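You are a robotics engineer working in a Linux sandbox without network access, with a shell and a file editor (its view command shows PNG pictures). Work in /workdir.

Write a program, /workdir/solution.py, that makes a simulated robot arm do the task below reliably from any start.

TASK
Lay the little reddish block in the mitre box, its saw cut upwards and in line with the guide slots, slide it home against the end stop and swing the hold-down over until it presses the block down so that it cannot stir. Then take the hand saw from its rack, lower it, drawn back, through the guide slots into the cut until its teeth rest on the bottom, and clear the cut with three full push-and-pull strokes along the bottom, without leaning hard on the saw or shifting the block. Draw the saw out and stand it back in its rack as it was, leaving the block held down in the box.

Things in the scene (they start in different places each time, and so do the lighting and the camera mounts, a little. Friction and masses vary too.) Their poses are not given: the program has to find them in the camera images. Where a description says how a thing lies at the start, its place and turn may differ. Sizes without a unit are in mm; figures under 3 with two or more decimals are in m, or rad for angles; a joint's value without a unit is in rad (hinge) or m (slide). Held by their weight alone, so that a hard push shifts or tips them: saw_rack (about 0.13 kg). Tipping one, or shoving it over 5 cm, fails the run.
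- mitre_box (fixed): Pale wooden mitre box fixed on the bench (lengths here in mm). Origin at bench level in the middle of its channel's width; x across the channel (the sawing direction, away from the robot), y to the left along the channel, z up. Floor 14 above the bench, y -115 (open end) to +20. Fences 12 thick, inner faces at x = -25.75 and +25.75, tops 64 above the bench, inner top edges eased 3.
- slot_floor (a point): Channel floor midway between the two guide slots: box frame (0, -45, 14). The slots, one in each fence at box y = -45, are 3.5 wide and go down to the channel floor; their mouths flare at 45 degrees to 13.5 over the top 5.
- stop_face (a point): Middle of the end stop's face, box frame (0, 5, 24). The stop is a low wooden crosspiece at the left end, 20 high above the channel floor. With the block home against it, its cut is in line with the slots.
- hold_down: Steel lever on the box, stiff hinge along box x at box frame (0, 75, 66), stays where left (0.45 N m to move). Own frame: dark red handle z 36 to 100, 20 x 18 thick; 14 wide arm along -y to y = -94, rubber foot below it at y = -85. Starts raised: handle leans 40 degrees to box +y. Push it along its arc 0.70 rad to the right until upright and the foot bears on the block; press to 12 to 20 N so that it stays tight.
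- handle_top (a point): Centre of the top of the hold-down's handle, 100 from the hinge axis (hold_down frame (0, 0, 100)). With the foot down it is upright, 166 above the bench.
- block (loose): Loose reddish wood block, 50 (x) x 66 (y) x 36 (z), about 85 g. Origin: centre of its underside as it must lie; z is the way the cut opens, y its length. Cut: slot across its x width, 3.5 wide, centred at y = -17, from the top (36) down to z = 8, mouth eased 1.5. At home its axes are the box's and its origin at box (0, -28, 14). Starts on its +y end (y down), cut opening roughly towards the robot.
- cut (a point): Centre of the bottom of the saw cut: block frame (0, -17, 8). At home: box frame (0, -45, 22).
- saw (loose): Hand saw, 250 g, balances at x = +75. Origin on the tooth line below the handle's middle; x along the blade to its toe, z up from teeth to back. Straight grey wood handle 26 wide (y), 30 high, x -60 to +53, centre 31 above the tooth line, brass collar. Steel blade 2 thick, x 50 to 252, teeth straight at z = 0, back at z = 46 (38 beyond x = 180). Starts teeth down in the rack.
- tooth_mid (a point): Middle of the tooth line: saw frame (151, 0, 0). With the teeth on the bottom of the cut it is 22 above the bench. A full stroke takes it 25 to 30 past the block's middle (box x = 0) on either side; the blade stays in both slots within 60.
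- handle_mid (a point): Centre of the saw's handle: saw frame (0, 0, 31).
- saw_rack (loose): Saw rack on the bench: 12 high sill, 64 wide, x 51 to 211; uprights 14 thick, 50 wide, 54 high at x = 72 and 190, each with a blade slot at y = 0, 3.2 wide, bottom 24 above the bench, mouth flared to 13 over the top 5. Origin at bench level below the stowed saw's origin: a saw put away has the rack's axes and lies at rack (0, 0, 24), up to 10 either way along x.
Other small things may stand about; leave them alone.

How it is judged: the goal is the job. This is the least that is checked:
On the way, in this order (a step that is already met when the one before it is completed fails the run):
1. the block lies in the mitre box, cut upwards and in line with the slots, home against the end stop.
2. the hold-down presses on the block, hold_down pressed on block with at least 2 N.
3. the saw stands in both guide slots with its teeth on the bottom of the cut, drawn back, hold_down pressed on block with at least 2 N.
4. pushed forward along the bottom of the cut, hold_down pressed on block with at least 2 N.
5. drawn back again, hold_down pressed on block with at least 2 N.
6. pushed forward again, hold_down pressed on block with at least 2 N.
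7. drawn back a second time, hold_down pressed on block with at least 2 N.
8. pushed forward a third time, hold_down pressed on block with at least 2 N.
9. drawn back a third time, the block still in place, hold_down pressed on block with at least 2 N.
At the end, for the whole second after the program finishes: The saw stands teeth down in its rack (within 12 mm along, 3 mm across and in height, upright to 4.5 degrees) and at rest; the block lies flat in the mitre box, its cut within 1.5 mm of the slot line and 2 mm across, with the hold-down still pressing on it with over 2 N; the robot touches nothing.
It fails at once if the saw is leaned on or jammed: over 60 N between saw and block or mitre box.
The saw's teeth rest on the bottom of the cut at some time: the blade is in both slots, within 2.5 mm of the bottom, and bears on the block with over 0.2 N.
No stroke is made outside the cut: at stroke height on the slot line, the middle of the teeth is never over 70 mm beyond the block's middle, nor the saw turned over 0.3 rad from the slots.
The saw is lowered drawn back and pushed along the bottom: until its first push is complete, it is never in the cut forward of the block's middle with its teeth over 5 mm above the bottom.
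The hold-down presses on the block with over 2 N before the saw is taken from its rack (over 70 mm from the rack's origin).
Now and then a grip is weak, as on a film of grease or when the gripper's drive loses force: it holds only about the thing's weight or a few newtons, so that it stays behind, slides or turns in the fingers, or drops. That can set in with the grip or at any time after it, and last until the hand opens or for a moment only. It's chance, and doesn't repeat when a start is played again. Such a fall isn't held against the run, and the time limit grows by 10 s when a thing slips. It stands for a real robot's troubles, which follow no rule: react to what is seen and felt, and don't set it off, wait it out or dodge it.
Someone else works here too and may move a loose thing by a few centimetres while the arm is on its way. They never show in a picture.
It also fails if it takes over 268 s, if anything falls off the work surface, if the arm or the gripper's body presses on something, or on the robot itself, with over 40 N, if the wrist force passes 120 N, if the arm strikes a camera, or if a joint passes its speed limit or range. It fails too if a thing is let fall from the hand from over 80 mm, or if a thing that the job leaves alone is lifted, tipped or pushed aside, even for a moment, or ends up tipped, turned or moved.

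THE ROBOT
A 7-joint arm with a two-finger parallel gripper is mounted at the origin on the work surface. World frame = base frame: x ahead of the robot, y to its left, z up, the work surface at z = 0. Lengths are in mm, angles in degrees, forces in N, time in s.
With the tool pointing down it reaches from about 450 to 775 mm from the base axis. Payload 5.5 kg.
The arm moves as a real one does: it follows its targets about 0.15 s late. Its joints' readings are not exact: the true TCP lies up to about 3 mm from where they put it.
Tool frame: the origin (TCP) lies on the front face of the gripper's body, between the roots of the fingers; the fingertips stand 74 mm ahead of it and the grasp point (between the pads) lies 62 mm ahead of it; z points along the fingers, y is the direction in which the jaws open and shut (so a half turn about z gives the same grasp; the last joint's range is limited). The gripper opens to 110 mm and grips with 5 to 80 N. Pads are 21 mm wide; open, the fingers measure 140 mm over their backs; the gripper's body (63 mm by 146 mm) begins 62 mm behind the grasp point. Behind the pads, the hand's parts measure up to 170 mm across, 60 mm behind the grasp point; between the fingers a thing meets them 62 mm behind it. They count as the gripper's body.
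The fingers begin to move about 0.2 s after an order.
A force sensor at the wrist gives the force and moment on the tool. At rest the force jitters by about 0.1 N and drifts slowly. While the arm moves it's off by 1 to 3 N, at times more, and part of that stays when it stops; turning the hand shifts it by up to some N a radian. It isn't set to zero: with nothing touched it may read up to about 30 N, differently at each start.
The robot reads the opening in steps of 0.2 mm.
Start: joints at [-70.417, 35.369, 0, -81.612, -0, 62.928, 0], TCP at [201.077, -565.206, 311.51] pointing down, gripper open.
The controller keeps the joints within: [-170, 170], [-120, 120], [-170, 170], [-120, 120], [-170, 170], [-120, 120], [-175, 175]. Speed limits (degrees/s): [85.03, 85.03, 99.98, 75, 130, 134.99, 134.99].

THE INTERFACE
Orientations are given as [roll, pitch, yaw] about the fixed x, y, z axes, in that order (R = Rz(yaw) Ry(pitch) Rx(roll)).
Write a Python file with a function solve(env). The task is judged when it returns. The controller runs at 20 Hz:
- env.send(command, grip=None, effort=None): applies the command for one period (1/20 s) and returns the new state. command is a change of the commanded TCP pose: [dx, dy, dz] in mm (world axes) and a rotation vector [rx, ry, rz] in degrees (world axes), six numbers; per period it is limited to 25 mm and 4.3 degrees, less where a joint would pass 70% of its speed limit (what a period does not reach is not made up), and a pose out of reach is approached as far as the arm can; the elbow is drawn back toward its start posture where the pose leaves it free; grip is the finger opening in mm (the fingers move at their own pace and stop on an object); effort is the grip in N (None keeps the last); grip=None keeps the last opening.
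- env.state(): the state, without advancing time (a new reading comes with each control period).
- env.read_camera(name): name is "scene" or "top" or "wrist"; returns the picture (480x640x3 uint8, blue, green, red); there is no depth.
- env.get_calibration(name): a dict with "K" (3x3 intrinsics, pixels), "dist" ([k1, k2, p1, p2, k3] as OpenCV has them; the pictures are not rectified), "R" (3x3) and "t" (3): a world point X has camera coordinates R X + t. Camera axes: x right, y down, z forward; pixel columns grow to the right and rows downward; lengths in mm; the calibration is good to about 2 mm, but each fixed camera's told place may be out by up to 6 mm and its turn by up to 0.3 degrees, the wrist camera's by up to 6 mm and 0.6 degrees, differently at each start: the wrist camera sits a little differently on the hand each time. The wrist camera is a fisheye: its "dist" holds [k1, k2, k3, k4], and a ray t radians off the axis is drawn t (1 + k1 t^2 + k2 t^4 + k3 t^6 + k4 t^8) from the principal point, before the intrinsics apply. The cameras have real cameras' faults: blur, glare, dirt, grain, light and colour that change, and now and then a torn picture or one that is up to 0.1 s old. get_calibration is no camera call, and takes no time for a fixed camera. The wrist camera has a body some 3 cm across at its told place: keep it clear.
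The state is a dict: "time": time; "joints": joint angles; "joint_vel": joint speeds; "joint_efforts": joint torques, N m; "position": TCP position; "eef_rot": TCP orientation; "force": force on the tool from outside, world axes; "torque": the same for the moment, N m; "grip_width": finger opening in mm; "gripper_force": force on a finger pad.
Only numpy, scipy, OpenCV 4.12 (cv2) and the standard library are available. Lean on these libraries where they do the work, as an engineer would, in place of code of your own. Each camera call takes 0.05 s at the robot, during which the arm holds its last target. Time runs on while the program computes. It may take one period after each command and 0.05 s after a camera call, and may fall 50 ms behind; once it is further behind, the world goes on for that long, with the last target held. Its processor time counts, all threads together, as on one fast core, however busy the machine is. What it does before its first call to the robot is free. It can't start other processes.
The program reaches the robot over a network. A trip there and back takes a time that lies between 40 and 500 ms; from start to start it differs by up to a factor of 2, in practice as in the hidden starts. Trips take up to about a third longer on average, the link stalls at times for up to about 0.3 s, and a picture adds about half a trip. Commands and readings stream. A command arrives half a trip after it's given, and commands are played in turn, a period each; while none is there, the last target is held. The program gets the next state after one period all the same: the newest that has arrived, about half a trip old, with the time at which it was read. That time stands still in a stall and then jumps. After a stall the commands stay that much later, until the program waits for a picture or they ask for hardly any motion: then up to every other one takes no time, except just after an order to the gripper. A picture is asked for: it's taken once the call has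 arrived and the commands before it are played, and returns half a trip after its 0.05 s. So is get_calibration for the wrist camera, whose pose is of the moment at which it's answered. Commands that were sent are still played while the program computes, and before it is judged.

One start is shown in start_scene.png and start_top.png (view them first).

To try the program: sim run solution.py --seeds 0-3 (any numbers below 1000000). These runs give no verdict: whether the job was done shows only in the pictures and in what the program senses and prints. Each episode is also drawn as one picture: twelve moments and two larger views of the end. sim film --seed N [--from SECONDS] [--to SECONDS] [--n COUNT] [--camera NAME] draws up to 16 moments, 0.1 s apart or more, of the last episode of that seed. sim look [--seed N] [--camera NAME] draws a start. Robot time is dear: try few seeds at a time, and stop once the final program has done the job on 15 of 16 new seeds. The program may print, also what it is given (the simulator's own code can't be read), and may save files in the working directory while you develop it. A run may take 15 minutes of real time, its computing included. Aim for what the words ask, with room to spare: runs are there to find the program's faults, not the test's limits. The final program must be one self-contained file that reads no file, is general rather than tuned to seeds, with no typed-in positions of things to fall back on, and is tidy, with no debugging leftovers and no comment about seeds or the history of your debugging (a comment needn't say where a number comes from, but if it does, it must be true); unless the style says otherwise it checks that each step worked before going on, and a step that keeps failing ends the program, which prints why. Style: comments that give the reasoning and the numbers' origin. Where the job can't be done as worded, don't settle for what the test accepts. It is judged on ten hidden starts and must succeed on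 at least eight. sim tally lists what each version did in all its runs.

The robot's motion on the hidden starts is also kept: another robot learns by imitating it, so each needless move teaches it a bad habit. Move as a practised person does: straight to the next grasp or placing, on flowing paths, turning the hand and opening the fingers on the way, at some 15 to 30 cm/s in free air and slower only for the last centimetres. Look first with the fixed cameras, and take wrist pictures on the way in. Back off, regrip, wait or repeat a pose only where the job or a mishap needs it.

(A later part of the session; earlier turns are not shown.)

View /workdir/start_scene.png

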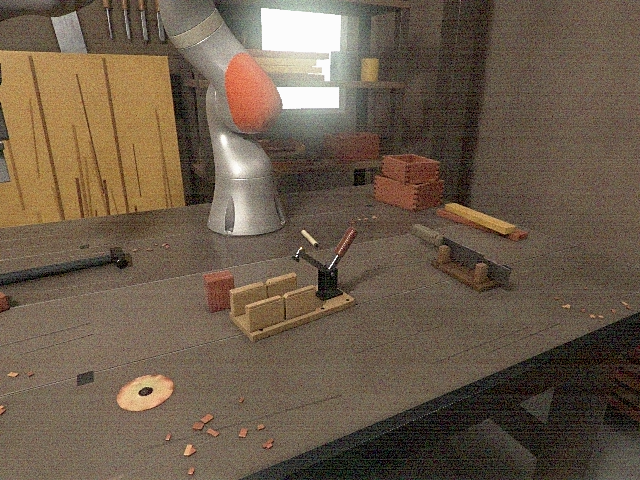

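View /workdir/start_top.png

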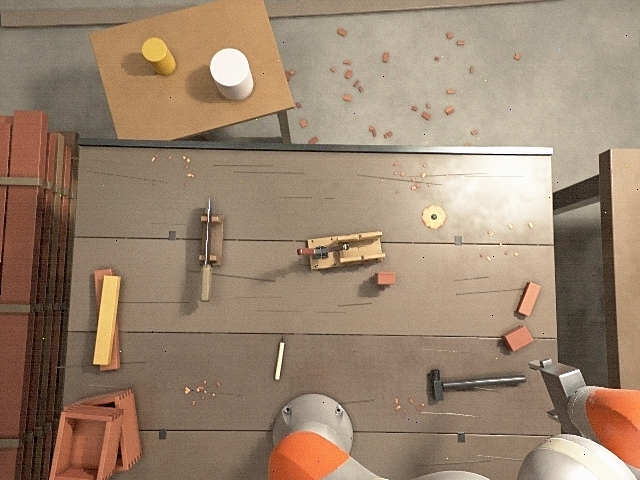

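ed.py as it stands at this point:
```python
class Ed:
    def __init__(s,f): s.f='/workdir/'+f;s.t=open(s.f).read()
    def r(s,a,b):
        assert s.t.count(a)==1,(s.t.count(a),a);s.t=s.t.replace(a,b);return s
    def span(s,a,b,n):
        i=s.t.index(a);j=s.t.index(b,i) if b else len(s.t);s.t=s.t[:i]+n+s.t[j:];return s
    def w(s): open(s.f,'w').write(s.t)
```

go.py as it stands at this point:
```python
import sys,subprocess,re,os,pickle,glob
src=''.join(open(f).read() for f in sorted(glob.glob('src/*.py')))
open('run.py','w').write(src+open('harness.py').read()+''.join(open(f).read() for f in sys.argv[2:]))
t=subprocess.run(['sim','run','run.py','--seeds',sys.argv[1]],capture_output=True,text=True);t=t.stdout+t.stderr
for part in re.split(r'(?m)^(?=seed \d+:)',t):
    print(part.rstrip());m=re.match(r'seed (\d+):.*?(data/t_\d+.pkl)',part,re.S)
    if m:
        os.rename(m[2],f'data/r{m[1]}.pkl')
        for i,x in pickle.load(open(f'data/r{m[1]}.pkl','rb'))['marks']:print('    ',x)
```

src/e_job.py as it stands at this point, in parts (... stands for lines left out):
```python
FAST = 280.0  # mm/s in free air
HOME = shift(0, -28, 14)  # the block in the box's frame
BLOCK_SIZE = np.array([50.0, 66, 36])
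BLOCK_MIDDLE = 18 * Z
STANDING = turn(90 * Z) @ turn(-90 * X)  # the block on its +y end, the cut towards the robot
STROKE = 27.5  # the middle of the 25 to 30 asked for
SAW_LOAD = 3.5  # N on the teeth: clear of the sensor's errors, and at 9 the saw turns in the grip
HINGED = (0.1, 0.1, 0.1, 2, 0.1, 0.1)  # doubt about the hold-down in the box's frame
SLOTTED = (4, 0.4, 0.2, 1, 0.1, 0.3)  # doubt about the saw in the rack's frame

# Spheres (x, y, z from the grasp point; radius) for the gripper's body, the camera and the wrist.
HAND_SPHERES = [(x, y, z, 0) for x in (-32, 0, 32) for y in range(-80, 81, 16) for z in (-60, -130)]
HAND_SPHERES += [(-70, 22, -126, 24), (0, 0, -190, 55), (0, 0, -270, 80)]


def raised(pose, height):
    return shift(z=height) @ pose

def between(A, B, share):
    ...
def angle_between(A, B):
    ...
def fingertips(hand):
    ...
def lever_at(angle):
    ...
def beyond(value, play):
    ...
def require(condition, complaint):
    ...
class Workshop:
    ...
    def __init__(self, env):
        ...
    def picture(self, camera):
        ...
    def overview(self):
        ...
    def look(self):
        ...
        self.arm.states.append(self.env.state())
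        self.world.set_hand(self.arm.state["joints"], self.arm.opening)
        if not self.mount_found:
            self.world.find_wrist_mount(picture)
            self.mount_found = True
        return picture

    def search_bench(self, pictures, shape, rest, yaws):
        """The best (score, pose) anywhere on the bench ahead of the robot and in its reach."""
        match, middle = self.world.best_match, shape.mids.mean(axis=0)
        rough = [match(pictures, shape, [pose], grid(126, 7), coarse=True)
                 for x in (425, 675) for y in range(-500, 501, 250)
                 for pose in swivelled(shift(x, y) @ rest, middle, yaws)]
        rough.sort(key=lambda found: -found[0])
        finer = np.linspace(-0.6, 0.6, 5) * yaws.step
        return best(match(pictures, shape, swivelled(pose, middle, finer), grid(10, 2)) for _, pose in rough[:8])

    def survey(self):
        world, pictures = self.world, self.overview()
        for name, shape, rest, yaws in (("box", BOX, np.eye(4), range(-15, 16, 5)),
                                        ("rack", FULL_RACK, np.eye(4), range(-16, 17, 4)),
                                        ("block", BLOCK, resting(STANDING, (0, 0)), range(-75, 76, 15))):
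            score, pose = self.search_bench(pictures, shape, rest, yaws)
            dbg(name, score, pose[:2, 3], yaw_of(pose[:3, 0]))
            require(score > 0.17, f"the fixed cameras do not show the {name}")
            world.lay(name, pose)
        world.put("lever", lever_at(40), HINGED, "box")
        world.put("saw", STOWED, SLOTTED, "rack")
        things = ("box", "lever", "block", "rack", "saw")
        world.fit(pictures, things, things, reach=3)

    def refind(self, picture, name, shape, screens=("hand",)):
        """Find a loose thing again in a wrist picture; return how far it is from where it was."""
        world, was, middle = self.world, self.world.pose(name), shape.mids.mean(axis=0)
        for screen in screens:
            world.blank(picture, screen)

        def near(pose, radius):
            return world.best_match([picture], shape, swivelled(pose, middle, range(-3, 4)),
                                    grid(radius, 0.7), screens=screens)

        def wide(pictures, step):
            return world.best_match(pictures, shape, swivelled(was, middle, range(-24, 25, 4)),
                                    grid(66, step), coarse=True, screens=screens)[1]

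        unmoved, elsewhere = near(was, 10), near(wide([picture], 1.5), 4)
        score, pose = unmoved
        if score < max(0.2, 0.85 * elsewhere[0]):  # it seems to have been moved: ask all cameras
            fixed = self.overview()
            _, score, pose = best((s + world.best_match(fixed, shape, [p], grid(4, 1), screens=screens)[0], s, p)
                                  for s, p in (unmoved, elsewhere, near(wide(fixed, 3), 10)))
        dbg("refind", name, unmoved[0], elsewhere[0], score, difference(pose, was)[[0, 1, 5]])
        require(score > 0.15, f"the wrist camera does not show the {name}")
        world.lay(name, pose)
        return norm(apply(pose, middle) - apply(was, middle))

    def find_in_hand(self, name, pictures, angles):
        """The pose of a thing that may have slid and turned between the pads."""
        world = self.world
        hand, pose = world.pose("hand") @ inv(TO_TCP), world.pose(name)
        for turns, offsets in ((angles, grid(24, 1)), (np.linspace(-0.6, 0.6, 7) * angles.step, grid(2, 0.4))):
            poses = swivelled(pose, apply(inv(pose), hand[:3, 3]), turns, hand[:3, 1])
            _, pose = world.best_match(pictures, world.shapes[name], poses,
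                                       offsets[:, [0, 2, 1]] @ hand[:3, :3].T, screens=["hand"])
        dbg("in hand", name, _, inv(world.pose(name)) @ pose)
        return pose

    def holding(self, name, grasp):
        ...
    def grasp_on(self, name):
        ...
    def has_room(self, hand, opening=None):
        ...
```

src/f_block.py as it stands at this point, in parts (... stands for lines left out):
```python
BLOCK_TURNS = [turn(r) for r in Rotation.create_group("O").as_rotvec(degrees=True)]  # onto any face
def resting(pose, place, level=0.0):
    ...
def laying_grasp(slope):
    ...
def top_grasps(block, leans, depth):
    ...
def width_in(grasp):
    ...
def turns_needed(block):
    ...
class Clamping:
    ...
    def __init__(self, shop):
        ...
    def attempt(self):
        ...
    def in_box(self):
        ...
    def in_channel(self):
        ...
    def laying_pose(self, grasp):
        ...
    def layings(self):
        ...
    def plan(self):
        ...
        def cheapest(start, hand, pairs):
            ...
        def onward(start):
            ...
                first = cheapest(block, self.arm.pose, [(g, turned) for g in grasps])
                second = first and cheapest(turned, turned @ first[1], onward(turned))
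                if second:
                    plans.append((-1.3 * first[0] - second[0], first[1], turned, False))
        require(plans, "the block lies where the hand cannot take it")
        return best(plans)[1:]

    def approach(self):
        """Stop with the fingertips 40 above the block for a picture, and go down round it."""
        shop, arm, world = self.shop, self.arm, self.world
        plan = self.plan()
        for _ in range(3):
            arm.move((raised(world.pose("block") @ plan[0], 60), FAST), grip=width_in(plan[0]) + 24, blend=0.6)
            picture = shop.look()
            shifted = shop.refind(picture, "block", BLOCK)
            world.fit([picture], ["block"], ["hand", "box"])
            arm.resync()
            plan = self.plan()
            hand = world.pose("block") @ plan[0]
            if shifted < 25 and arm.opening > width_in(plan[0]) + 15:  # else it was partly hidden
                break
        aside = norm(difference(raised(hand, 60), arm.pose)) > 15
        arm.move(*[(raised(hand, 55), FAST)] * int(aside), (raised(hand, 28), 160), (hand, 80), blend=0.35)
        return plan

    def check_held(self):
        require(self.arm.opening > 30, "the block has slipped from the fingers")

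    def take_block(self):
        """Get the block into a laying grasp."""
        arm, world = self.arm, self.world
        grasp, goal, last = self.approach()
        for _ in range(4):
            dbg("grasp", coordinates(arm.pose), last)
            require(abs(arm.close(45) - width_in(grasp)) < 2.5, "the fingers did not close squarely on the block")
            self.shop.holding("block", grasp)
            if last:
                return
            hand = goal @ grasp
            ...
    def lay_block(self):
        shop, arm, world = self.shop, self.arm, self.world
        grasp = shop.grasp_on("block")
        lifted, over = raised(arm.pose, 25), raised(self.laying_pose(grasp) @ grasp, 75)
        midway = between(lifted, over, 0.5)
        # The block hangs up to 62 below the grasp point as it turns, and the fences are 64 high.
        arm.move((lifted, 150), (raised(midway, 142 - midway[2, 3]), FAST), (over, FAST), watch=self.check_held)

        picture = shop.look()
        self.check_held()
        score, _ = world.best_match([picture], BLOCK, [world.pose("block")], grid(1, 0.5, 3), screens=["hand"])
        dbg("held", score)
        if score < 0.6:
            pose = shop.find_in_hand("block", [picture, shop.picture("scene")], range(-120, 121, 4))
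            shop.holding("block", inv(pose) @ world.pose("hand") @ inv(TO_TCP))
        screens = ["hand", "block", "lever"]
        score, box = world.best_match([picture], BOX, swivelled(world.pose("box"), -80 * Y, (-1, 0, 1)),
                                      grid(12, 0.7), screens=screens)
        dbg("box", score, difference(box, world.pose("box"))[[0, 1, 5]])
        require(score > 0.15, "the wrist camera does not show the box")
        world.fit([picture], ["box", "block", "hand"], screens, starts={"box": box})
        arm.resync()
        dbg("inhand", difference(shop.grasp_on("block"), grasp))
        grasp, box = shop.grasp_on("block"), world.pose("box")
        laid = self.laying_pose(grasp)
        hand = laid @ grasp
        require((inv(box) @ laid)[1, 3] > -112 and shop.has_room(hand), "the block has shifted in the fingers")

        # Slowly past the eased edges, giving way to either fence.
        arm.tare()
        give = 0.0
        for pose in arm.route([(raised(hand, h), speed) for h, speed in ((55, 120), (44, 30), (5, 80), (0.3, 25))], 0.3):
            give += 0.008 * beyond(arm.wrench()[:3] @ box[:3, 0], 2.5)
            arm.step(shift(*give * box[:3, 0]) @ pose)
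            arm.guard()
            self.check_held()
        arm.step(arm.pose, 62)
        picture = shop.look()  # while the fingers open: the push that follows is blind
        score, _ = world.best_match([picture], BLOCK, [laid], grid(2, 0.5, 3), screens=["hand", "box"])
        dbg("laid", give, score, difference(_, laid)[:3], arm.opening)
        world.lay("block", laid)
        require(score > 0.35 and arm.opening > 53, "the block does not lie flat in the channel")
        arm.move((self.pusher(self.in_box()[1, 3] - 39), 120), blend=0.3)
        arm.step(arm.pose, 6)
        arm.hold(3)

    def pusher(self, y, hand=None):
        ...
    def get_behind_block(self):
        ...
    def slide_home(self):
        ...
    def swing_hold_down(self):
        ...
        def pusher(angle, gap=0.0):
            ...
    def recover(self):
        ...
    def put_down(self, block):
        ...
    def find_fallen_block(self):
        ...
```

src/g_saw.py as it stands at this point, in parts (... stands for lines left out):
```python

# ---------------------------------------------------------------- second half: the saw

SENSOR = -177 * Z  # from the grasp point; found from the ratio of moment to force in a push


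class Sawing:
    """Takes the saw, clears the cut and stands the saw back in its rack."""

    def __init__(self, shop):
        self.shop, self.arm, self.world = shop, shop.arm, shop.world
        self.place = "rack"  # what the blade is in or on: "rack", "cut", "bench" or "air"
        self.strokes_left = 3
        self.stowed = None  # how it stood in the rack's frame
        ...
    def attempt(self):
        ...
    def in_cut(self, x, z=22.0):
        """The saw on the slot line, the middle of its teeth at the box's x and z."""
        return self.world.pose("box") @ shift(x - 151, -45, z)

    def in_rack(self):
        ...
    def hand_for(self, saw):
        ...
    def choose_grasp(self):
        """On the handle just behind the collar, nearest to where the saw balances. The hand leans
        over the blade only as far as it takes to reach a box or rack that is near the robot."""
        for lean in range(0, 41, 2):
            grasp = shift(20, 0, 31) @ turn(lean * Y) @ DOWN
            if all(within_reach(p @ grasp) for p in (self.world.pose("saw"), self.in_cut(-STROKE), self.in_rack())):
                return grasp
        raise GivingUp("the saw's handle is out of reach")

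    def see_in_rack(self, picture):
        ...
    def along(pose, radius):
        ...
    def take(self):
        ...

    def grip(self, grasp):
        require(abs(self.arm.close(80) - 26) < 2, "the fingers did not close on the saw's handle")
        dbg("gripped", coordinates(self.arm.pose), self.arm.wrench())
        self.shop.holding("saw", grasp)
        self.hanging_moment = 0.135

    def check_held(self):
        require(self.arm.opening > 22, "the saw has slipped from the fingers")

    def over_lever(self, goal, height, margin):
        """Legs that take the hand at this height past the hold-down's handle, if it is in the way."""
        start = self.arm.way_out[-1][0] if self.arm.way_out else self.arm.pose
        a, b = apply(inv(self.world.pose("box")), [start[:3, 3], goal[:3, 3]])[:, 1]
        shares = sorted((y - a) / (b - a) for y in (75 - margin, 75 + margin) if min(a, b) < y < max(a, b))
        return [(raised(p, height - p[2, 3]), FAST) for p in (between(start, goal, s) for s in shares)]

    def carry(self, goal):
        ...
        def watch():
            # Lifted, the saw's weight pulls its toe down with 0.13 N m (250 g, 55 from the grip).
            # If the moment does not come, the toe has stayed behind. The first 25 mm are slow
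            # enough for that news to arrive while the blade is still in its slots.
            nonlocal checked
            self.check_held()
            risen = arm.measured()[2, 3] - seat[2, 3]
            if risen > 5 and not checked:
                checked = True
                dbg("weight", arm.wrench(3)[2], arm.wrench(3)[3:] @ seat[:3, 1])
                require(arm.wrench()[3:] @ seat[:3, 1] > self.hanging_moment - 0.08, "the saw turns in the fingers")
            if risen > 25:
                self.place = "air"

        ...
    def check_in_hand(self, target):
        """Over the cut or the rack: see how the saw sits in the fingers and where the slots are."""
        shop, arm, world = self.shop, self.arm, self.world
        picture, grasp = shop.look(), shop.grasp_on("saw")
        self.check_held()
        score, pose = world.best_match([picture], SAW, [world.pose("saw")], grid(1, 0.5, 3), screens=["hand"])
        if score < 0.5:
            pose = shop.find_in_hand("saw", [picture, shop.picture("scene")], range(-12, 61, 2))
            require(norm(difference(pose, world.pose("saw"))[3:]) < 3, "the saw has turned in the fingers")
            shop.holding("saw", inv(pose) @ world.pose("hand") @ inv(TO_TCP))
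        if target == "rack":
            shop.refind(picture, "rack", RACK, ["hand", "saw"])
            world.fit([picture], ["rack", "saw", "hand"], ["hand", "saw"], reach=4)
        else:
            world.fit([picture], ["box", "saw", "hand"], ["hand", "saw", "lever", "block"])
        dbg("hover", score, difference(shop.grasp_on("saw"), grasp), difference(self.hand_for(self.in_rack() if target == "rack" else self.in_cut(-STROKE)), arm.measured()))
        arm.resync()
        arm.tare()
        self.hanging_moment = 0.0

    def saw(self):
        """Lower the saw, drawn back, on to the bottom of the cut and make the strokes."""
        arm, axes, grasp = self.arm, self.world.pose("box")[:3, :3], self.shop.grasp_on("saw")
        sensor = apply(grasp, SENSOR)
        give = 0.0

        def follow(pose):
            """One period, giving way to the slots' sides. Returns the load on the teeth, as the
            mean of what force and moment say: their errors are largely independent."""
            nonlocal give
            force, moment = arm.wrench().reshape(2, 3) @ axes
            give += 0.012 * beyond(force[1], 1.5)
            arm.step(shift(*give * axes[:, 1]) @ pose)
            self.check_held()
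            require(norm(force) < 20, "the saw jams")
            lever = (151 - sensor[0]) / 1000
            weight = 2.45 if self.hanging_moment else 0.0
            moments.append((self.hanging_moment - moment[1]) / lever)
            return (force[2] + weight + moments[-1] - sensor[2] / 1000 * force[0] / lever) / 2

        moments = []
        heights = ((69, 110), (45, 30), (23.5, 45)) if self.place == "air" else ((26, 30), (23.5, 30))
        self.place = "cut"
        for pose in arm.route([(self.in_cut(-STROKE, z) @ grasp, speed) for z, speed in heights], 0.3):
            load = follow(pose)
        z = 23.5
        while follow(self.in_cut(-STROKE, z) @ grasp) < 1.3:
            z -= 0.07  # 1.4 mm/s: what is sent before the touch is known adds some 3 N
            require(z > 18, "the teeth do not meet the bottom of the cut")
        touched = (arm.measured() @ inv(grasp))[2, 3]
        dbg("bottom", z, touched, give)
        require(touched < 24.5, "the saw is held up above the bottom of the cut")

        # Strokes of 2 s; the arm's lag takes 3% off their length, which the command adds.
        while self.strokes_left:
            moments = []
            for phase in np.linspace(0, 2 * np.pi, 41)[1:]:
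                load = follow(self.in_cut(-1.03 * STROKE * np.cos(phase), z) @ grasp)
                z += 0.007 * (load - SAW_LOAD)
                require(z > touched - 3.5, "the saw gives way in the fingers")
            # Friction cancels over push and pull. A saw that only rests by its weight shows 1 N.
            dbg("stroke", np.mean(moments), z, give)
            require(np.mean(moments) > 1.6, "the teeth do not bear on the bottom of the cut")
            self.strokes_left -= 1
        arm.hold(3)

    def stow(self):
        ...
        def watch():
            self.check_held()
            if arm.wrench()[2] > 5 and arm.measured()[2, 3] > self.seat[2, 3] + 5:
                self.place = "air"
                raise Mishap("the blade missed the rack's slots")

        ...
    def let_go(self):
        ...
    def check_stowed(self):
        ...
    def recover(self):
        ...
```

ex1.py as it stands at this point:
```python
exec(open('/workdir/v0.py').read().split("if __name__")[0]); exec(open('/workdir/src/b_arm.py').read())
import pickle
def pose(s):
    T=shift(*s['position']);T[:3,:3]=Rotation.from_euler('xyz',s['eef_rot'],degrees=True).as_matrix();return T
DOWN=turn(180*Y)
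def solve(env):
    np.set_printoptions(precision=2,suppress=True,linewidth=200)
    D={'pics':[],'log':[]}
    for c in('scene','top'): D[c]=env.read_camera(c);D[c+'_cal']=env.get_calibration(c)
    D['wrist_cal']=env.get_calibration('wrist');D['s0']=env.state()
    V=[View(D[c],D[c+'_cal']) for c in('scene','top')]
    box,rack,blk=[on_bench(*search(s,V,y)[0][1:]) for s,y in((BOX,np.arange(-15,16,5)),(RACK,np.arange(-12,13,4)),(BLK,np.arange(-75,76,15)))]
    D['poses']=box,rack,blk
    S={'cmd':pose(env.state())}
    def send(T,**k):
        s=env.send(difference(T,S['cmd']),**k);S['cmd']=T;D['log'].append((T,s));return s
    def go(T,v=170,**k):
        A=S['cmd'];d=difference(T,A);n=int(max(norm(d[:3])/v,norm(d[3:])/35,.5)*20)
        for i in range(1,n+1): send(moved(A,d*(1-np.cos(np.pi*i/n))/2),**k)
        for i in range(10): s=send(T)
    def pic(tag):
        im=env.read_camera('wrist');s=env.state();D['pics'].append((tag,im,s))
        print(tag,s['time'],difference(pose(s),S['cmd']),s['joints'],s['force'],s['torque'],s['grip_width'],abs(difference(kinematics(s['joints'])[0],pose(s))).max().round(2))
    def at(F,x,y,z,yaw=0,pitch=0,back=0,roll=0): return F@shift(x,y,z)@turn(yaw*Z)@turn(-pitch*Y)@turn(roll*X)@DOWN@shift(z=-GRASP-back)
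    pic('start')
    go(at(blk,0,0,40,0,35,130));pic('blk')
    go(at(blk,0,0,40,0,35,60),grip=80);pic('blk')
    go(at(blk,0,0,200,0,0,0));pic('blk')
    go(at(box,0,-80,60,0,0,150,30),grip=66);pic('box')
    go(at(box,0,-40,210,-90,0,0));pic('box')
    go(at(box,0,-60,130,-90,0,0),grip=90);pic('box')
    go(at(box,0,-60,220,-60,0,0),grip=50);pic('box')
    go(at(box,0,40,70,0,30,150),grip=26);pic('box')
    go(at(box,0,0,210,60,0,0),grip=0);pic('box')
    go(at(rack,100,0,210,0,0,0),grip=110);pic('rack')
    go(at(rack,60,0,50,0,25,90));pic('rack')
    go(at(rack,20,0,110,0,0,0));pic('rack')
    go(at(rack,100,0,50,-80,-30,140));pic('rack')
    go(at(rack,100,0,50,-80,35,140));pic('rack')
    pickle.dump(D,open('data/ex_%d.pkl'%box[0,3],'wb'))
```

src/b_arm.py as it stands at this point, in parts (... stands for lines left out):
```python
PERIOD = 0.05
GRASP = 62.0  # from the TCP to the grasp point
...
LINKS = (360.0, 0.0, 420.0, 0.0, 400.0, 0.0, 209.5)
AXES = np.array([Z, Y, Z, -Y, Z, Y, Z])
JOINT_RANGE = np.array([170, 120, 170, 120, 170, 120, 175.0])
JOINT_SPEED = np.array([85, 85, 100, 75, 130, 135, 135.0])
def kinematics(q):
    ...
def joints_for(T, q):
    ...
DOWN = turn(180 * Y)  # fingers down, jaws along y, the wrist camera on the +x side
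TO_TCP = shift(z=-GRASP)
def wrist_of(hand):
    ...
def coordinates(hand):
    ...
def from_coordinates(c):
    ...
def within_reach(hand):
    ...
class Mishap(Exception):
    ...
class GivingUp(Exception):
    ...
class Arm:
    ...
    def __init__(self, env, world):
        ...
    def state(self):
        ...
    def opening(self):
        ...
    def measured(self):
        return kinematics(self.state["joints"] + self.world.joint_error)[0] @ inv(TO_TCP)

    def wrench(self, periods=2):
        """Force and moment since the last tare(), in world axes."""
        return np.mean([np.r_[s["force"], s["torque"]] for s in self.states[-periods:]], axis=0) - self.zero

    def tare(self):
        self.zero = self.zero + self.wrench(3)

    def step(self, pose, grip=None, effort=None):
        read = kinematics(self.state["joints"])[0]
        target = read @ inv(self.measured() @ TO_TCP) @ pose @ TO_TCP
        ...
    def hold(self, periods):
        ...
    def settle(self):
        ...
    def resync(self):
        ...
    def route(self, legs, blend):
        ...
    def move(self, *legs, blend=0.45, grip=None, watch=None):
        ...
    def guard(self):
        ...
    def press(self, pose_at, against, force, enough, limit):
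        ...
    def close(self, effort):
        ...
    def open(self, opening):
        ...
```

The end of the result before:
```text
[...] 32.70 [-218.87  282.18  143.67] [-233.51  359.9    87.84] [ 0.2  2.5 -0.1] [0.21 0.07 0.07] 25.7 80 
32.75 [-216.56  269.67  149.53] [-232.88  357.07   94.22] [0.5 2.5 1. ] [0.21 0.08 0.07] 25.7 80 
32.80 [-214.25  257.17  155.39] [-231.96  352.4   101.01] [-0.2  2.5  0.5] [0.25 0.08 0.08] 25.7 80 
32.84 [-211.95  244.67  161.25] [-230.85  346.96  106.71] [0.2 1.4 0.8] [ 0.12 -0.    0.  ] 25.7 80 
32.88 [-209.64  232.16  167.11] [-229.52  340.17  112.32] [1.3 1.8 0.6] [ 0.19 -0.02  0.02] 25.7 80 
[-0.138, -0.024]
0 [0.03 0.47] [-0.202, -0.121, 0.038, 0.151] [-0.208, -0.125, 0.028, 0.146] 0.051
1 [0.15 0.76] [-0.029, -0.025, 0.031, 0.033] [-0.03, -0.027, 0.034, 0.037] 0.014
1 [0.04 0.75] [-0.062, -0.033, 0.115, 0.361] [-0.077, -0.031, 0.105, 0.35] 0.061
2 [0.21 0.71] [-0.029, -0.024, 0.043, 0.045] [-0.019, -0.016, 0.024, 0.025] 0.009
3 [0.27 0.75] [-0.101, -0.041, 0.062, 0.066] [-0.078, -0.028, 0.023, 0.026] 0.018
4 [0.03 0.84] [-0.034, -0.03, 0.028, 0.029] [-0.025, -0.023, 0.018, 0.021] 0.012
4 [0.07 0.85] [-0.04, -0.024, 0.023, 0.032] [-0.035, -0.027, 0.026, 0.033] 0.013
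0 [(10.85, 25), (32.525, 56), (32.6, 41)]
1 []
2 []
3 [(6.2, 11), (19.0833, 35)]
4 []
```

```bash
cd /workdir; python3 - <<'E'
from ed import Ed
e=Ed('src/e_job.py')
e.span("    def search_bench","    def survey",'''    def search_bench(self, pictures, shape, rest, yaws, tiles=WITHIN_REACH):
        """The best (score, pose) of a shape that lies as in rest, anywhere on the tiles."""
        match, middle = self.world.best_match, shape.mids.mean(axis=0)
        rough = [match(pictures, shape, [pose], grid(126, 7), coarse=True)
                 for tile in tiles for pose in swivelled(shift(*tile) @ rest, middle, yaws)]
        rough.sort(key=lambda found: -found[0])
        finer = np.linspace(-0.6, 0.6, 5) * yaws.step
        return best(match(pictures, shape, swivelled(pose, middle, finer), grid(12, 2)) for _, pose in rough[:8])

''')
e.r("\n# Spheres (x",'''WITHIN_REACH = [(x, y) for x in (425, 675) for y in range(-500, 501, 250)]  # 250 mm tiles of bench

# Spheres (x''')
e.span("    def refind","    def find_in_hand",'''    def refind(self, picture, name, shape, screens=("hand",)):
        """Find a loose thing again, which someone may have moved. Returns whether the wrist
        picture gave a good view of it; if not, another is needed from above its new place."""
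        world, was, middle = self.world, self.world.pose(name), shape.mids.mean(axis=0)
        for screen in screens:
            world.blank(picture, screen)

        def near(pictures, pose, radius):
            return world.best_match(pictures, shape, swivelled(pose, middle, range(-3, 4)),
                                    grid(radius, 0.75), screens=screens)

        def wide(pictures, step):
            rough = [world.best_match(pictures, shape, [pose], grid(66, step), coarse=True, screens=screens)
                     for pose in swivelled(was, middle, range(-24, 25, 4))]
            rough.sort(key=lambda found: -found[0])
            return best(near(pictures, pose, 3 * step) for _, pose in rough[:3])

        unmoved, elsewhere = near([picture], was, 15), wide([picture], 1.5)
        score, pose = unmoved
        if score < max(0.4, 0.85 * elsewhere[0]):  # in doubt, let the fixed cameras have a say
            fixed = self.overview()
            _, afar = wide(fixed, 3)
            _, score, pose = best((s + 2 * near(fixed, p, 5)[0], s, p)
                                  for s, p in (unmoved, elsewhere, near([picture], afar, 6)))
        dbg("refind", name, unmoved[0], elsewhere[0], score, difference(pose, was)[[0, 1, 5]])
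        world.lay(name, pose)
        shifted = norm(apply(pose, middle) - apply(was, middle))
        return score > 0.25 if shifted < 15 else score > 0.6 and shifted < 35

''')
e.r("((angles, grid(24, 1)), ","((angles, grid(33, 1)), ")
e.r('''offsets[:, [0, 2, 1]] @ hand[:3, :3].T, screens=["hand"])''','''offsets[:, [0, 2, 1]] @ hand[:3, :3].T, screens=["hand"])''')
e.w()

e=Ed('src/f_block.py')
e.span("    def approach","    def check_held",'''    def approach(self):
        """Stop 65 short of the grasp for a picture, and go on to stand round the block."""
        shop, arm, world = self.shop, self.arm, self.world

        def short_of(hand):
            """From a little behind, where the arm can, the gripper's body hides less of it."""
            behind = shift(*(Z - hand[:3, 2]) * 65 / norm(Z - hand[:3, 2])) @ hand
            return behind if shop.has_room(behind) else raised(hand, 60)

        plan = self.plan()
        for _ in range(3):
            arm.move((short_of(world.pose("block") @ plan[0]), FAST), grip=width_in(plan[0]) + 24, blend=0.6)
            picture = shop.look()
            well_seen = shop.refind(picture, "block", BLOCK)
            if well_seen:
                world.fit([picture], ["block"], ["hand", "box"])
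            arm.resync()
            plan = self.plan()
            if well_seen and arm.opening > width_in(plan[0]) + 15:
                hand = world.pose("block") @ plan[0]
                if norm(difference(short_of(hand), arm.pose)) > 15:
                    arm.way_out = [(short_of(hand), FAST)]
                arm.move((between(hand, short_of(hand), 0.5), 160), (hand, 80), blend=0.35)
                return plan
        raise Mishap("the wrist camera does not show the block")

''')
e.r('require(score > 0.35 and arm.opening > 53','require(score > 0.25 and arm.opening > 53')
e.w()
E
cat > src/g_saw.py <<'E'

# ---------------------------------------------------------------- second half: the saw

SENSOR = -177 * Z  # from the grasp point; found from the ratio of moment to force in a push
SAW_MOMENT = 0.135  # N m with which it pulls its toe down: 250 g, 55 mm ahead of the grip


def along(pose, radius):
    """Offsets along a pose's x axis."""
    return np.outer(np.arange(-radius, radius + 0.1, 0.5), pose[:3, 0])


class Sawing:
    """Takes the saw, clears the cut and stands the saw back in its rack."""

    def __init__(self, shop):
        self.shop, self.arm, self.world = shop, shop.arm, shop.world
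        self.place = "rack"  # where the blade is: "rack", "cut", "air" or, fallen, "bench"
        self.strokes_left = 3
        self.stowed = None  # how it stood in the rack's frame
        self.hanging = 0.0  # the moment about the jaws' axis that is read when it hangs free

    def attempt(self):
        if self.strokes_left or self.place != "rack" or not self.stands_in_rack():
            if self.world.parent["saw"] != "hand":
                self.take()
            if self.strokes_left:
                self.saw()
            self.stow()
            require(self.stands_in_rack(), "the saw does not stand in its rack as it did")

    def in_cut(self, x=-STROKE, z=22.0):
        """The saw on the slot line, the middle of its teeth at the box's x and z."""
        return self.world.pose("box") @ shift(x - 151, -45, z)

    def left_in_cut(self, x):
        """Let go, it tips back over the block's near edge until its handle lies on the bench."""
        edge = 126 - x
        return swivelled(self.in_cut(x), edge * X, [-np.degrees(38 / (edge + 57))], self.world.pose("box")[:3, 1])[0]

    def in_rack(self):
        return self.world.pose("rack") @ (STOWED if self.stowed is None else self.stowed)

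    def hand_for(self, saw):
        return saw @ self.shop.grasp_on("saw")

    def serves(self, grasp):
        return all(within_reach(saw @ grasp) for saw in (self.in_cut(), self.in_rack()))

    def choose_grasp(self):
        """On the handle just behind the collar, nearest to where the saw balances. The hand leans
        over the blade only as far as it takes to reach a box or rack that is near the robot."""
        for lean in range(0, 41, 2):
            grasp = shift(20, 0, 31) @ turn(lean * Y) @ DOWN
            if self.serves(grasp) and within_reach(self.world.pose("saw") @ grasp):
                return grasp
        raise GivingUp("the saw's handle is out of reach")

    def over_lever(self, goal, height, margin):
        """Legs that take the hand at this height past the hold-down's handle, if it is in the way."""
        start = self.arm.way_out[-1][0] if self.arm.way_out else self.arm.pose
        a, b = apply(inv(self.world.pose("box")), [start[:3, 3], goal[:3, 3]])[:, 1]
        shares = sorted((y - a) / (b - a) for y in (75 - margin, 75 + margin) if min(a, b) < y < max(a, b))
        return [(raised(p, max(height - p[2, 3], 0)), FAST) for p in (between(start, goal, s) for s in shares)]

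    def look_at_saw(self):
        """Go to 70 above the grasp and find the saw where it stands. Returns how well it matches."""
        shop, arm, world = self.shop, self.arm, self.world
        for _ in range(3):
            over = raised(world.pose("saw") @ self.choose_grasp(), 70)
            arm.move(*self.over_lever(over, 200, 60), (over, FAST), grip=60)
            picture = shop.look()
            if self.place == "cut":
                world.blank(picture, "hand")
                score, saw = world.best_match([picture], SAW, map(self.left_in_cut, range(-70, 50)), screens=["hand"])
                world.put("saw", saw, (2, 0.4, 0.5, 1, 0.3, 0.3))
                world.fit([picture], ["saw"], ["hand", "box", "block"], reach=4)
            elif shop.refind(picture, "rack", FULL_RACK):
                rack = world.pose("rack")
                _, rack = world.best_match([picture], RACK, [rack], along(rack, 8), screens=["hand"])
                score, saw = world.best_match([picture], SAW, [rack @ STOWED], along(rack, 40), screens=["hand"])
                world.put("saw", inv(rack) @ saw, SLOTTED, "rack")
                world.fit([picture], ["rack", "saw"], ["hand", "rack", "saw"], reach=4, starts={"rack": rack})
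            else:
                continue
            dbg("saw seen", self.place, score, world.local["saw"])
            arm.resync()
            return score
        raise Mishap("the wrist camera does not show the rack with the saw")

    def stands_in_rack(self):
        return self.look_at_saw() > 0.25 and abs(self.world.local["saw"][0, 3]) < 9

    def take(self):
        arm, world = self.arm, self.world
        require(self.look_at_saw() > 0.2, "the wrist camera does not show the saw")
        if self.stowed is None:
            self.stowed = shift(np.clip(world.local["saw"][0, 3], -6, 6)) @ STOWED
        saw, grasp = world.pose("saw"), self.choose_grasp()
        hand = saw @ turn(-np.degrees(saw[2, 1]) * X) @ grasp  # it leans a little in its slots
        if norm(difference(raised(hand, 70), arm.pose)) > 15:
            arm.way_out = [(raised(hand, 62), FAST)]
        arm.tare()
        arm.move((raised(hand, 35), 160), (hand, 80), blend=0.35, watch=arm.guard)
        require(abs(arm.close(80) - 26) < 2, "the fingers did not close on the saw's handle")
        dbg("gripped", coordinates(arm.pose), arm.wrench())
        # Its slots held it level, which is surer than what a picture from above can tell.
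        world.put("saw", inv(grasp @ TO_TCP), (1, 0.15, 0.2, 0.2, 0.05, 0.15), "hand")
        self.hanging = SAW_MOMENT

    def check_held(self):
        require(abs(self.arm.opening - 26) < 2, "the saw has slipped from the pads")

    def jaw_moment(self, periods):
        return self.arm.wrench(periods)[3:] @ self.arm.pose[:3, 1]

    def carry(self, goal):
        """Draw the saw straight up out of any slots and take it to goal, feeling for a slip.

        When the grip weakens the saw swings down at once and its moment is lost, if only for
        0.1 s. That must stop the move: with its toe down it would strike the hold-down.
        """
        arm, start, moments = self.arm, self.arm.pose, []

        def watch():
            self.check_held()
            risen = arm.measured()[2, 3] - start[2, 3]
            if risen > 5 or self.place == "air":
                # Speeding the hand up along the blade adds 0.14 N m per m/s2 (measured).
                moments.append(self.jaw_moment(1) - 0.14e-3 * arm.acceleration() @ np.cross(arm.pose[:3, 1], Z))
                usual = min(np.median([self.hanging] * 3 + moments[-12:]), self.hanging + 0.03)
                require(moments[-1] > usual - 0.085, "the saw turns in the fingers")
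                require(abs(arm.wrench()[5]) < 1.2, "the blade has caught on something")
            if risen > 20:
                self.place = "air"

        if self.place != "air":  # slowly at first, to hear of a weak grip while still in the slots
            arm.way_out = [(raised(start, 22), 50), (raised(start, 75 if self.place == "cut" else 65), 200)]
        hand = self.hand_for(goal)
        arm.move(*self.over_lever(hand, 235, 40), (hand, FAST), watch=watch)  # teeth 38 over the handle
        dbg("carried", self.hanging, *np.percentile(moments or [0], (0, 50, 100)))

    def check_in_hand(self, picture):
        """Take note if the saw has shifted between the pads."""
        shop, world = self.shop, self.world
        self.check_held()
        score, _ = world.best_match([picture], SAW, [world.pose("saw")], grid(1, 0.5, 3), screens=["hand"])
        nearby = swivelled(world.pose("saw"), (20, 0, 31), (-4, 0, 4, 8), world.pose("hand")[:3, 1])
        rival, _ = world.best_match([picture], SAW, nearby, along(world.pose("saw"), 12), screens=["hand"])
        dbg("held saw", score, rival)
        if score < max(0.45, rival - 0.05):
            saw = shop.find_in_hand("saw", [picture, shop.picture("scene")], range(-12, 61, 2))
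            shop.holding("saw", inv(saw) @ world.pose("hand") @ inv(TO_TCP))

    def droop(self):
        return -np.degrees(np.arcsin((self.arm.pose @ inv(self.shop.grasp_on("saw")))[2, 0]))

    def hover(self, goal):
        """Carry the saw to goal, just above some slots, and return a wrist picture from there."""
        self.carry(goal)
        picture = self.shop.look()
        self.check_in_hand(picture)
        require(abs(self.droop()) < 3, "the saw has turned in the fingers")
        self.arm.tare()
        self.hanging = 0.0
        return picture

    def saw(self):
        """Lower the saw, drawn back, on to the bottom of the cut and make the strokes."""
        arm, world = self.arm, self.world
        picture = self.hover(self.in_cut(z=90))
        world.fit([picture], ["box", "saw", "hand"], ["hand", "saw", "lever", "block"], reach=4)
        arm.resync()
        dbg("over cut", difference(self.hand_for(self.in_cut(z=90)), arm.pose))
        axes, grasp = world.pose("box")[:3, :3], self.shop.grasp_on("saw")
        sensor, give = apply(grasp, SENSOR) / 1000, 0.0

        def follow(hand, x=-STROKE):
            """One period, giving way to the slots' sides. Returns the load on the teeth, as the
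            mean of what the force and the moment about the tooth line say."""
            nonlocal give
            force, moment = arm.wrench().reshape(2, 3) @ axes
            lever = (141 - x) / 1000 - sensor[0]  # pressed down, it bears behind the block's middle
            give += 0.015 * beyond(moment[2] / lever, 0.7)
            arm.step(shift(*give * axes[:, 1]) @ hand)
            self.check_held()
            require(norm(force) < 20, "the saw jams")
            return (force[2] - (moment[1] + sensor[2] * force[0]) / lever) / 2

        self.place, z = "cut", 23.2
        for hand in arm.route([(self.in_cut(z=h) @ grasp, speed) for h, speed in ((69, 110), (45, 35), (z, 50))], 0.3):
            follow(hand)
        while follow(self.in_cut(z=z) @ grasp) < 1.2 or (arm.measured() @ inv(grasp))[2, 3] > 24:
            z -= 0.07  # 1.4 mm/s: what is sent before the touch is known adds some 2 N
            require(z > 18, "the teeth do not meet the bottom of the cut")
        dbg("bottom", z, (arm.measured() @ inv(grasp))[2, 3], give)

        # A stroke takes 2 s; the arm's lag takes 3% off its length, which the command adds.
        # Pushed forward, the saw bears nearer the hand and so gives less: the hand rises a little
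        # on the way. Height and rise are both trimmed by the load, which is read 0.45 s late.
        touched, rise, idle = z, 0.5, 0
        while self.strokes_left:
            loads = []
            for phase in np.linspace(0, 2 * np.pi, 41)[1:]:
                x = -1.03 * STROKE * np.cos(phase)
                late = -np.cos(phase - 0.45 * np.pi)
                loads.append(follow(self.in_cut(x, z + rise * (1 - np.cos(phase)) / 2) @ grasp, STROKE * late))
                excess = loads[-1] - SAW_LOAD
                z += 0.006 * excess * (1 - 0.7 * late)
                rise += 0.008 * excess * late
                require(z > touched - 2.5, "the saw gives way in the fingers")
            dbg("stroke", np.array(loads[::4]).round(1), z, rise, give)
            # A saw that only rests by its weight, in a weak grip, shows about 1 N: that is no stroke.
            if np.mean(loads) > 1.8:
                self.strokes_left -= 1
            else:
                idle += 1
                require(idle < 2, "the teeth do not bear on the bottom of the cut")

    def stow(self):
        arm, world = self.arm, self.world
        for _ in range(3):
            picture = self.hover(raised(self.in_rack(), 60))
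            if self.shop.refind(picture, "rack", RACK, ["hand", "saw"]):
                break
        else:
            raise Mishap("the wrist camera does not show the rack")
        world.fit([picture], ["rack", "saw", "hand"], ["hand", "saw"], reach=4)
        arm.resync()
        hand = self.hand_for(self.in_rack())
        dbg("over rack", difference(raised(hand, 60), arm.pose))

        def watch():
            self.check_held()
            if arm.wrench()[2] > 5 and arm.measured()[2, 3] > hand[2, 3] + 8:
                arm.move((raised(hand, 60), 150), blend=0.2)
                self.place = "air"
                raise Mishap("the blade missed the rack's slots")

        if norm(difference(raised(hand, 60), arm.pose)) > 5:
            arm.way_out = [(raised(hand, 55), 150)]
        self.place = "rack"
        arm.move(*[(raised(hand, h), speed) for h, speed in ((35, 110), (22, 35), (4, 60), (0.3, 25))],
                 blend=0.3, watch=watch)
        self.let_go()

    def let_go(self):
        self.arm.open(60)
        self.arm.way_out = [(raised(self.arm.pose, 45), 200)]
        self.world.lay("saw", self.in_rack() if self.place == "rack" else self.left_in_cut(-STROKE))

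    def recover(self):
        """Go on if the grip holds again and the saw's new place in it will do. Else set it down
        in the nearer slots, or find where it fell, so that it can be taken afresh."""
        shop, arm = self.shop, self.arm
        if self.world.parent["saw"] == "hand" and arm.opening > 20:
            if self.place == "air":
                if abs(arm.wrench()[5]) > 0.8:
                    arm.move((raised(arm.measured(), 15), FAST), blend=0.2)
                picture = shop.look()
                arm.resync()
            if abs(arm.opening - 26) < 2:
                if self.place == "air":
                    self.check_in_hand(picture)
                    dbg("in air", self.droop(), self.jaw_moment(3), self.hanging)
                    grasp = shop.grasp_on("saw")
                    if (self.jaw_moment(3) > self.hanging - 0.06 and abs(self.droop()) < 4
                            and abs(grasp[2, 3] - 31) < 5 and self.serves(grasp)):
                        return
                self.set_down()
                return
        self.find_fallen_saw()

    def set_down(self):
        """Lower the saw into slots, toe first if it droops; in an eased grip they level it."""
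        shop, arm, world = self.shop, self.arm, self.world
        droop = self.droop() if self.place == "air" else 0.0
        grasp = shop.grasp_on("saw") @ turn(droop * Y)  # as it will be held once it is level
        in_air = self.place == "air"
        if in_air:
            self.place = "rack" if apply(inv(world.pose("box")), arm.pose[:3, 3])[1] > 75 else "cut"

        def seat(lift=None):
            saw = self.in_rack() if self.place == "rack" else self.in_cut()
            if lift is None:
                return saw @ grasp
            toe = 252 * X - grasp[:3, 3]
            return saw @ shift(*toe - apply(turn(droop * Y), toe) + lift * Z) @ grasp  # toe over its place

        if in_air and abs((inv(seat()) @ arm.pose)[1, 3]) > 3:
            arm.move((raised(arm.pose, max(seat(60)[2, 3] - arm.pose[2, 3], 0)), 150), (seat(60), 150))
            picture = shop.look()
            if self.place == "rack" and shop.refind(picture, "rack", RACK, ["hand", "saw"]):
                world.fit([picture], ["rack"], ["hand", "saw"], reach=4)
            arm.resync()
            arm.way_out = [(seat(45), 100), (seat(5), 40)]
            arm.move()
        arm.step(arm.pose, effort=15)
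        arm.move((seat(), 50))
        if self.place == "cut":  # lay the handle on the bench, rather than let it fall there
            arm.move((shift(*difference(self.left_in_cut(-STROKE) @ grasp, seat())[:3] + 2 * Z) @ seat(), 40))
        self.let_go()

    def find_fallen_saw(self):
        shop, arm, world = self.shop, self.arm, self.world
        if arm.opening > 5:
            arm.open(60)
        arm.move((raised(arm.pose, max(240 - arm.pose[2, 3], 0)), FAST), grip=60)
        shop.look()
        arm.resync()
        pictures = shop.overview()
        rack = world.pose("rack")
        places = {"rack": world.best_match(pictures, SAW, swivelled(rack @ STOWED, 130 * X, range(-12, 13, 2)), grid(40, 2)),
                  "cut": world.best_match(pictures, SAW, map(self.left_in_cut, range(-70, 50, 2)), grid(2, 1))}
        dbg("fallen saw", *[x for k, v in places.items() for x in (k, v[0])])
        self.place = max(places, key=lambda place: places[place][0])
        score, saw = places[self.place]
        require(score > 0.25, "the saw is not to be seen")
        world.lay("saw", saw)
        if self.place == "rack":
            world.lay("rack", saw @ inv(STOWED))

E
python3 - <<'E'
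from ed import Ed
Ed('src/b_arm.py').r('''    def tare(self):''','''    def acceleration(self):
        """Of the TCP in mm/s2, over the last 0.1 s, which is about how the force sensor lags."""
        now = self.state
        then = next(s for s in reversed(self.states) if s["time"] < now["time"] - 0.08)
        v, u = (kinematics(s["joints"])[1][:3] @ s["joint_vel"] for s in (now, then))
        return (v - u) / (now["time"] - then["time"])

    def tare(self):''').w()
E
time python3 go.py 0,2,3,8
```

```text

seed 0: ran (51.83 s, 1.52 s of it while the program computed)
  peaks (forces smoothed over 0.04 s; joint_speed as a share of its limit): {'wrist_N': 17.83, 'joint_speed': 0.56}
  printed:
    data/t_544880.pkl
     1.2 box 0.49 [648.37 -67.1 ] -8.0
     1.4 rack 0.3 [462.4  327.29] 5.2
     1.5 block 0.45 [ 442.39 -296.72] 60.0
     4.4 refind block 0.83 0.83 0.83 [-8.44  0.47 -1.  ]
     5.5 grasp [ 419.73 -285.97   57.99   -0.     -0.    -34.21] False
     9.2 grasp [ 419.95 -282.98   58.    -34.91    2.57  -94.21] True
     13.1 held 0.93
     13.2 box 0.37 [ 4.9 -1.4  0. ]
     13.2 inhand [ 0.06  0.33  0.84 -0.22 -0.01  0.02]
     15.3 laid 0.0 0.66 [ 0.   0.  -0.5] 61.61
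     18.6 home 2.24 -61.51
     21.7 lever -0.67 [ 0.   -0.57  0.    0.   -0.   -0.01] 0.7
     25.4 pressed 2.19 [ 1.12 15.75 -1.47]
     28.9 refind rack 0.63 0.64 0.63 [-14.89  -3.92   1.  ]
     28.9 saw seen rack 0.62 [ 0.51 -0.25 23.99 -1.43  0.    0.19]
     30.6 gripped [476.32 321.91  55.     0.    -0.     4.51] [-0.18 -0.43  1.42 -0.03  0.01 -0.  ]
     33.5 carried 0.14 0.08 0.13 0.15
     34.4 held saw 0.75 0.73
     34.4 over cut [-0.55  0.58 -0.4  -0.03  0.1   0.03]
     37.1 bottom 21.73 22.18 0.0
     39.2 stroke [2.2 3.2 4.2 4.9 5.  5.4 4.4 4.2 1.4 1.9] 21.81 0.43 0.0
     41.2 stroke [2.6 2.8 2.9 4.2 4.6 5.  4.6 4.  1.8 2.3] 21.82 0.43 0.0
     43.2 stroke [2.4 2.3 3.1 4.4 4.6 4.6 4.4 3.4 1.6 2. ] 21.78 0.4 0.0
     46.1 carried 0.0 -0.04 -0.01 0.03
     46.9 held saw 0.75 0.73
     47.0 refind rack 0.62 0.62 0.62 [0.   0.75 0.  ]
     47.0 over rack [ 0.31  0.15  0.05  0.   -0.01  0.19]
     50.4 refind rack 0.62 0.62 0.62 [0. 0. 0.]
     50.4 saw seen rack 0.6 [ 0.87 -0.21 23.99  0.97  0.    0.24]
     50.4 PRINT Done: the block is held down, the cut has had three strokes and the saw is in its rack.
seed 2: ran (60.12 s, 1.7 s of it while the program computed)
  peaks (forces smoothed over 0.04 s; joint_speed as a share of its limit): {'wrist_N': 19.8, 'joint_speed': 0.57}; upsets: ['block was moved 19 mm at 3.4 s']
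  printed:
    data/t_545068.pkl
     1.2 box 0.57 [ 669.12 -121.06] -6.5
     1.4 rack 0.39 [431.94 399.38] -8.0
     1.5 block 0.62 [ 491.67 -199.46] 100.5
     4.7 refind block 0.82 0.81 0.82 [ 13.5  -14.25   0.  ]
     5.8 grasp [ 483.27 -214.02   58.01    0.     -0.     11.76] False
     9.2 grasp [ 480.59 -215.37   58.     20.26  -40.18   26.76] True
     13.2 held 0.73
     13.2 box 0.66 [-1.4 -2.1  0. ]
     13.3 inhand [ 0.04 -0.28  1.28  0.21  0.02  0.02]
     15.3 laid 0.0 0.38 [-1.   1.5 -0.5] 61.4
     19.2 home 3.4 -60.56
     22.2 lever -0.67 [-0.   -0.44  0.   -0.    0.    0.01] 0.7
     25.8 pressed 1.38 [ 4.3  15.54 -1.81]
     29.6 refind rack 0.72 0.72 0.72 [ 2.25 -5.25  0.  ]
     29.6 saw seen rack 0.76 [-2.48 -0.15 24.    1.02  0.    0.11]
     31.4 gripped [453.23 392.    54.97   0.     0.01  -7.61] [ 0.22 -0.56 -0.01  0.   -0.02  0.01]
     32.2 PRINT sawing: the saw turns in the fingers
     35.6 refind rack 0.68 0.68 0.68 [ 4.5  -0.75  0.  ]
     35.6 saw seen rack 0.68 [ 2.56  0.04 23.97 -1.21  0.    0.06]
     37.3 gripped [462.44 390.62  54.94   0.     0.01  -7.75] [-0.04 -0.71  1.55 -0.16  0.03 -0.05]
     40.6 carried 0.14 0.13 0.16 0.18
     41.6 held saw 0.84 0.78
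     41.6 over cut [-0.45 -0.03  0.06 -0.07  0.    0.04]
     44.9 bottom 21.03 21.69 0.0
     46.9 stroke [1.8 2.9 4.8 5.2 5.7 6.9 5.8 5.2 2.2 1.6] 21.17 0.52 0.0
     48.9 stroke [2.5 1.7 2.7 4.5 5.4 5.5 4.8 4.2 0.9 1.3] 21.12 0.54 0.0
     50.9 stroke [1.8 2.8 2.8 4.1 4.7 5.3 4.5 4.2 1.4 1.4] 21.06 0.57 0.0
     54.1 carried 0.0 -0.05 -0.02 0.06
     55.0 held saw 0.82 0.82
     55.1 refind rack 0.75 0.75 0.75 [0.75 0.75 0.  ]
     55.1 over rack [ 0.32  0.25  0.02 -0.01 -0.   -0.02]
     58.7 refind rack 0.7 0.7 0.7 [0.   0.75 0.  ]
     58.7 saw seen rack 0.82 [-2.73  0.08 23.97 -1.14  0.    0.08]
     58.7 PRINT Done: the block is held down, the cut has had three strokes and the saw is in its rack.
seed 3: ran (49.95 s, 1.54 s of it while the program computed)
  peaks (forces smoothed over 0.04 s; joint_speed as a share of its limit): {'wrist_N': 19.97, 'joint_speed': 0.55}; upsets: ['block was moved 25 mm at 2.9 s']
  printed:
    data/t_522794.pkl
     1.2 box 0.66 [709.74 -16.  ] 1.5
     1.4 rack 0.4 [427.6  174.71] -6.4
     1.5 block 0.74 [ 598.89 -354.97] 96.0
     5.3 refind block 0.25 0.26 0.56 [-14.34  23.1    4.  ]
     6.7 refind block 0.81 0.81 0.81 [-0.72 -0.34 -1.  ]
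     7.7 grasp [ 560.94 -335.1    58.      4.88  -54.79    5.08] True
     11.9 held 0.79
     11.9 box 0.7 [ 2.8  -0.68 -1.  ]
     11.9 inhand [-0.    0.54  1.41 -0.61  0.01 -0.01]
     14.0 laid 0.0 0.77 [ 0.  -1.  -0.5] 62.02
     17.8 home 3.19 -60.74
     20.8 lever -0.65 [ 0.   -0.09  0.   -0.01  0.    0.01] 0.6
     24.7 pressed 1.94 [ 2.6  15.53 -0.05]
     27.8 refind rack 0.75 0.75 0.75 [0.   0.75 0.  ]
     27.8 saw seen rack 0.84 [ 3.27 -0.04 23.97 -1.56  0.    0.04]
     29.4 gripped [447.5  173.33  54.95  -0.    -0.    -6.08] [-0.06 -0.91  1.86 -0.21  0.04 -0.06]
     31.8 carried 0.14 0.12 0.15 0.18
     32.6 held saw 0.82 0.81
     32.6 over cut [-0.26 -0.22 -0.01  0.03 -0.01 -0.05]
     35.7 bottom 21.17 21.66 0.0
     37.7 stroke [1.8 3.1 4.  4.6 5.  5.5 5.3 3.6 1.5 1.4] 21.2 0.43 0.0
     39.7 stroke [2.3 2.5 3.4 4.8 5.4 5.  5.5 4.3 1.3 1.5] 21.23 0.44 0.0
     41.7 stroke [2.5 2.5 2.8 4.4 4.6 5.5 5.4 3.9 1.7 2.3] 21.24 0.46 0.0
     44.1 carried 0.0 -0.05 -0.01 0.03
     45.0 held saw 0.86 0.86
     45.1 refind rack 0.79 0.79 0.79 [0. 0. 0.]
     45.1 over rack [ 0.36 -0.06  0.01  0.01 -0.    0.09]
     48.5 refind rack 0.77 0.77 0.77 [0.   0.75 0.  ]
     48.5 saw seen rack 0.86 [ 3.41 -0.08 23.98 -0.88  0.    0.1 ]
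     48.5 PRINT Done: the block is held down, the cut has had three strokes and the saw is in its rack.
seed 8: ran (49.28 s, 1.58 s of it while the program computed)
  peaks (forces smoothed over 0.04 s; joint_speed as a share of its limit): {'wrist_N': 21.82, 'joint_speed': 0.57}; upsets: ['block was moved 16 mm at 3.1 s']
  printed:
    data/t_536621.pkl
seed 0 drawn, picture: /workdir/pics/film_36_0.png
seed 2 drawn, picture: /workdir/pics/film_36_2.png
seed 3 drawn, picture: /workdir/pics/film_36_3.png
seed 8 drawn, picture: /workdir/pics/film_36_8.png
4 run
     1.2 box 0.56 [508.14 -32.04] 5.0
     1.5 rack 0.44 [468.04 298.68] -1.6
     1.6 block 0.58 [ 373.29 -366.43] 54.0
     4.5 refind block 0.85 0.9 0.85 [ 7.8  14.49 -2.  ]
     5.6 grasp [ 364.62 -340.06   58.     -0.     -0.    -42.51] False
     9.4 grasp [ 365.27 -337.13   58.    -34.16    7.58 -102.51] True
     13.2 held 0.94
     13.3 box 0.56 [0.  0.7 0. ]
     13.3 inhand [ 0.03  0.43  0.89 -0.22 -0.01  0.02]
     15.4 laid 0.0 0.68 [-0.5  1.5 -1. ] 62.02
     18.7 home 2.26 -61.51
     21.9 lever -0.66 [ 0.   -0.52  0.    0.   -0.   -0.01] 0.6
     25.1 pressed 1.31 [ 4.17 15.63 -3.59]
     28.0 refind rack 0.64 0.65 0.64 [ 0.07 -0.57 -1.  ]
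     28.0 saw seen rack 0.7 [-4.4  -0.11 23.98  1.15 -0.   -0.  ]
     29.7 gripped [484.59 299.8   54.95   0.64  15.98  -2.29] [-0.12 -0.38  0.74  0.06 -0.03  0.  ]
     30.4 PRINT sawing: the saw turns in the fingers
     33.8 refind rack 0.61 0.3 0.61 [ 0.08  1.68 -1.  ]
     33.8 saw seen rack 0.64 [-4.41 -0.04 23.97 -1.93 -0.01 -0.07]
     35.5 gripped [484.58 300.06  54.94   0.72  15.97  -2.58] [-0.6  -0.6   0.96 -0.14  0.1  -0.01]
     36.1 PRINT sawing: the saw turns in the fingers
     39.5 refind rack 0.62 0.62 0.62 [ 0.09  1.67 -1.  ]
     39.5 saw seen rack 0.64 [-4.64 -0.04 23.97 -1.92 -0.01 -0.07]
     41.3 gripped [484.5  300.36  54.93   0.79  15.96  -2.84] [-0.36 -0.94  1.03 -0.2   0.13 -0.01]
     42.0 PRINT sawing: the saw turns in the fingers
     45.3 refind rack 0.62 0.62 0.62 [ 0.1   1.67 -1.  ]
     45.3 saw seen rack 0.64 [-4.47 -0.04 23.98 -1.87 -0.   -0.07]
     47.0 gripped [484.77 300.61  54.94   0.85  15.96  -3.06] [-0.08 -0.36  0.5  -0.14  0.07  0.  ]
     47.7 PRINT sawing: the saw turns in the fingers
     47.7 PRINT Stopped: sawing failed 4 times.

real	1m2.380s
user	0m0.492s
sys	0m0.040s
```

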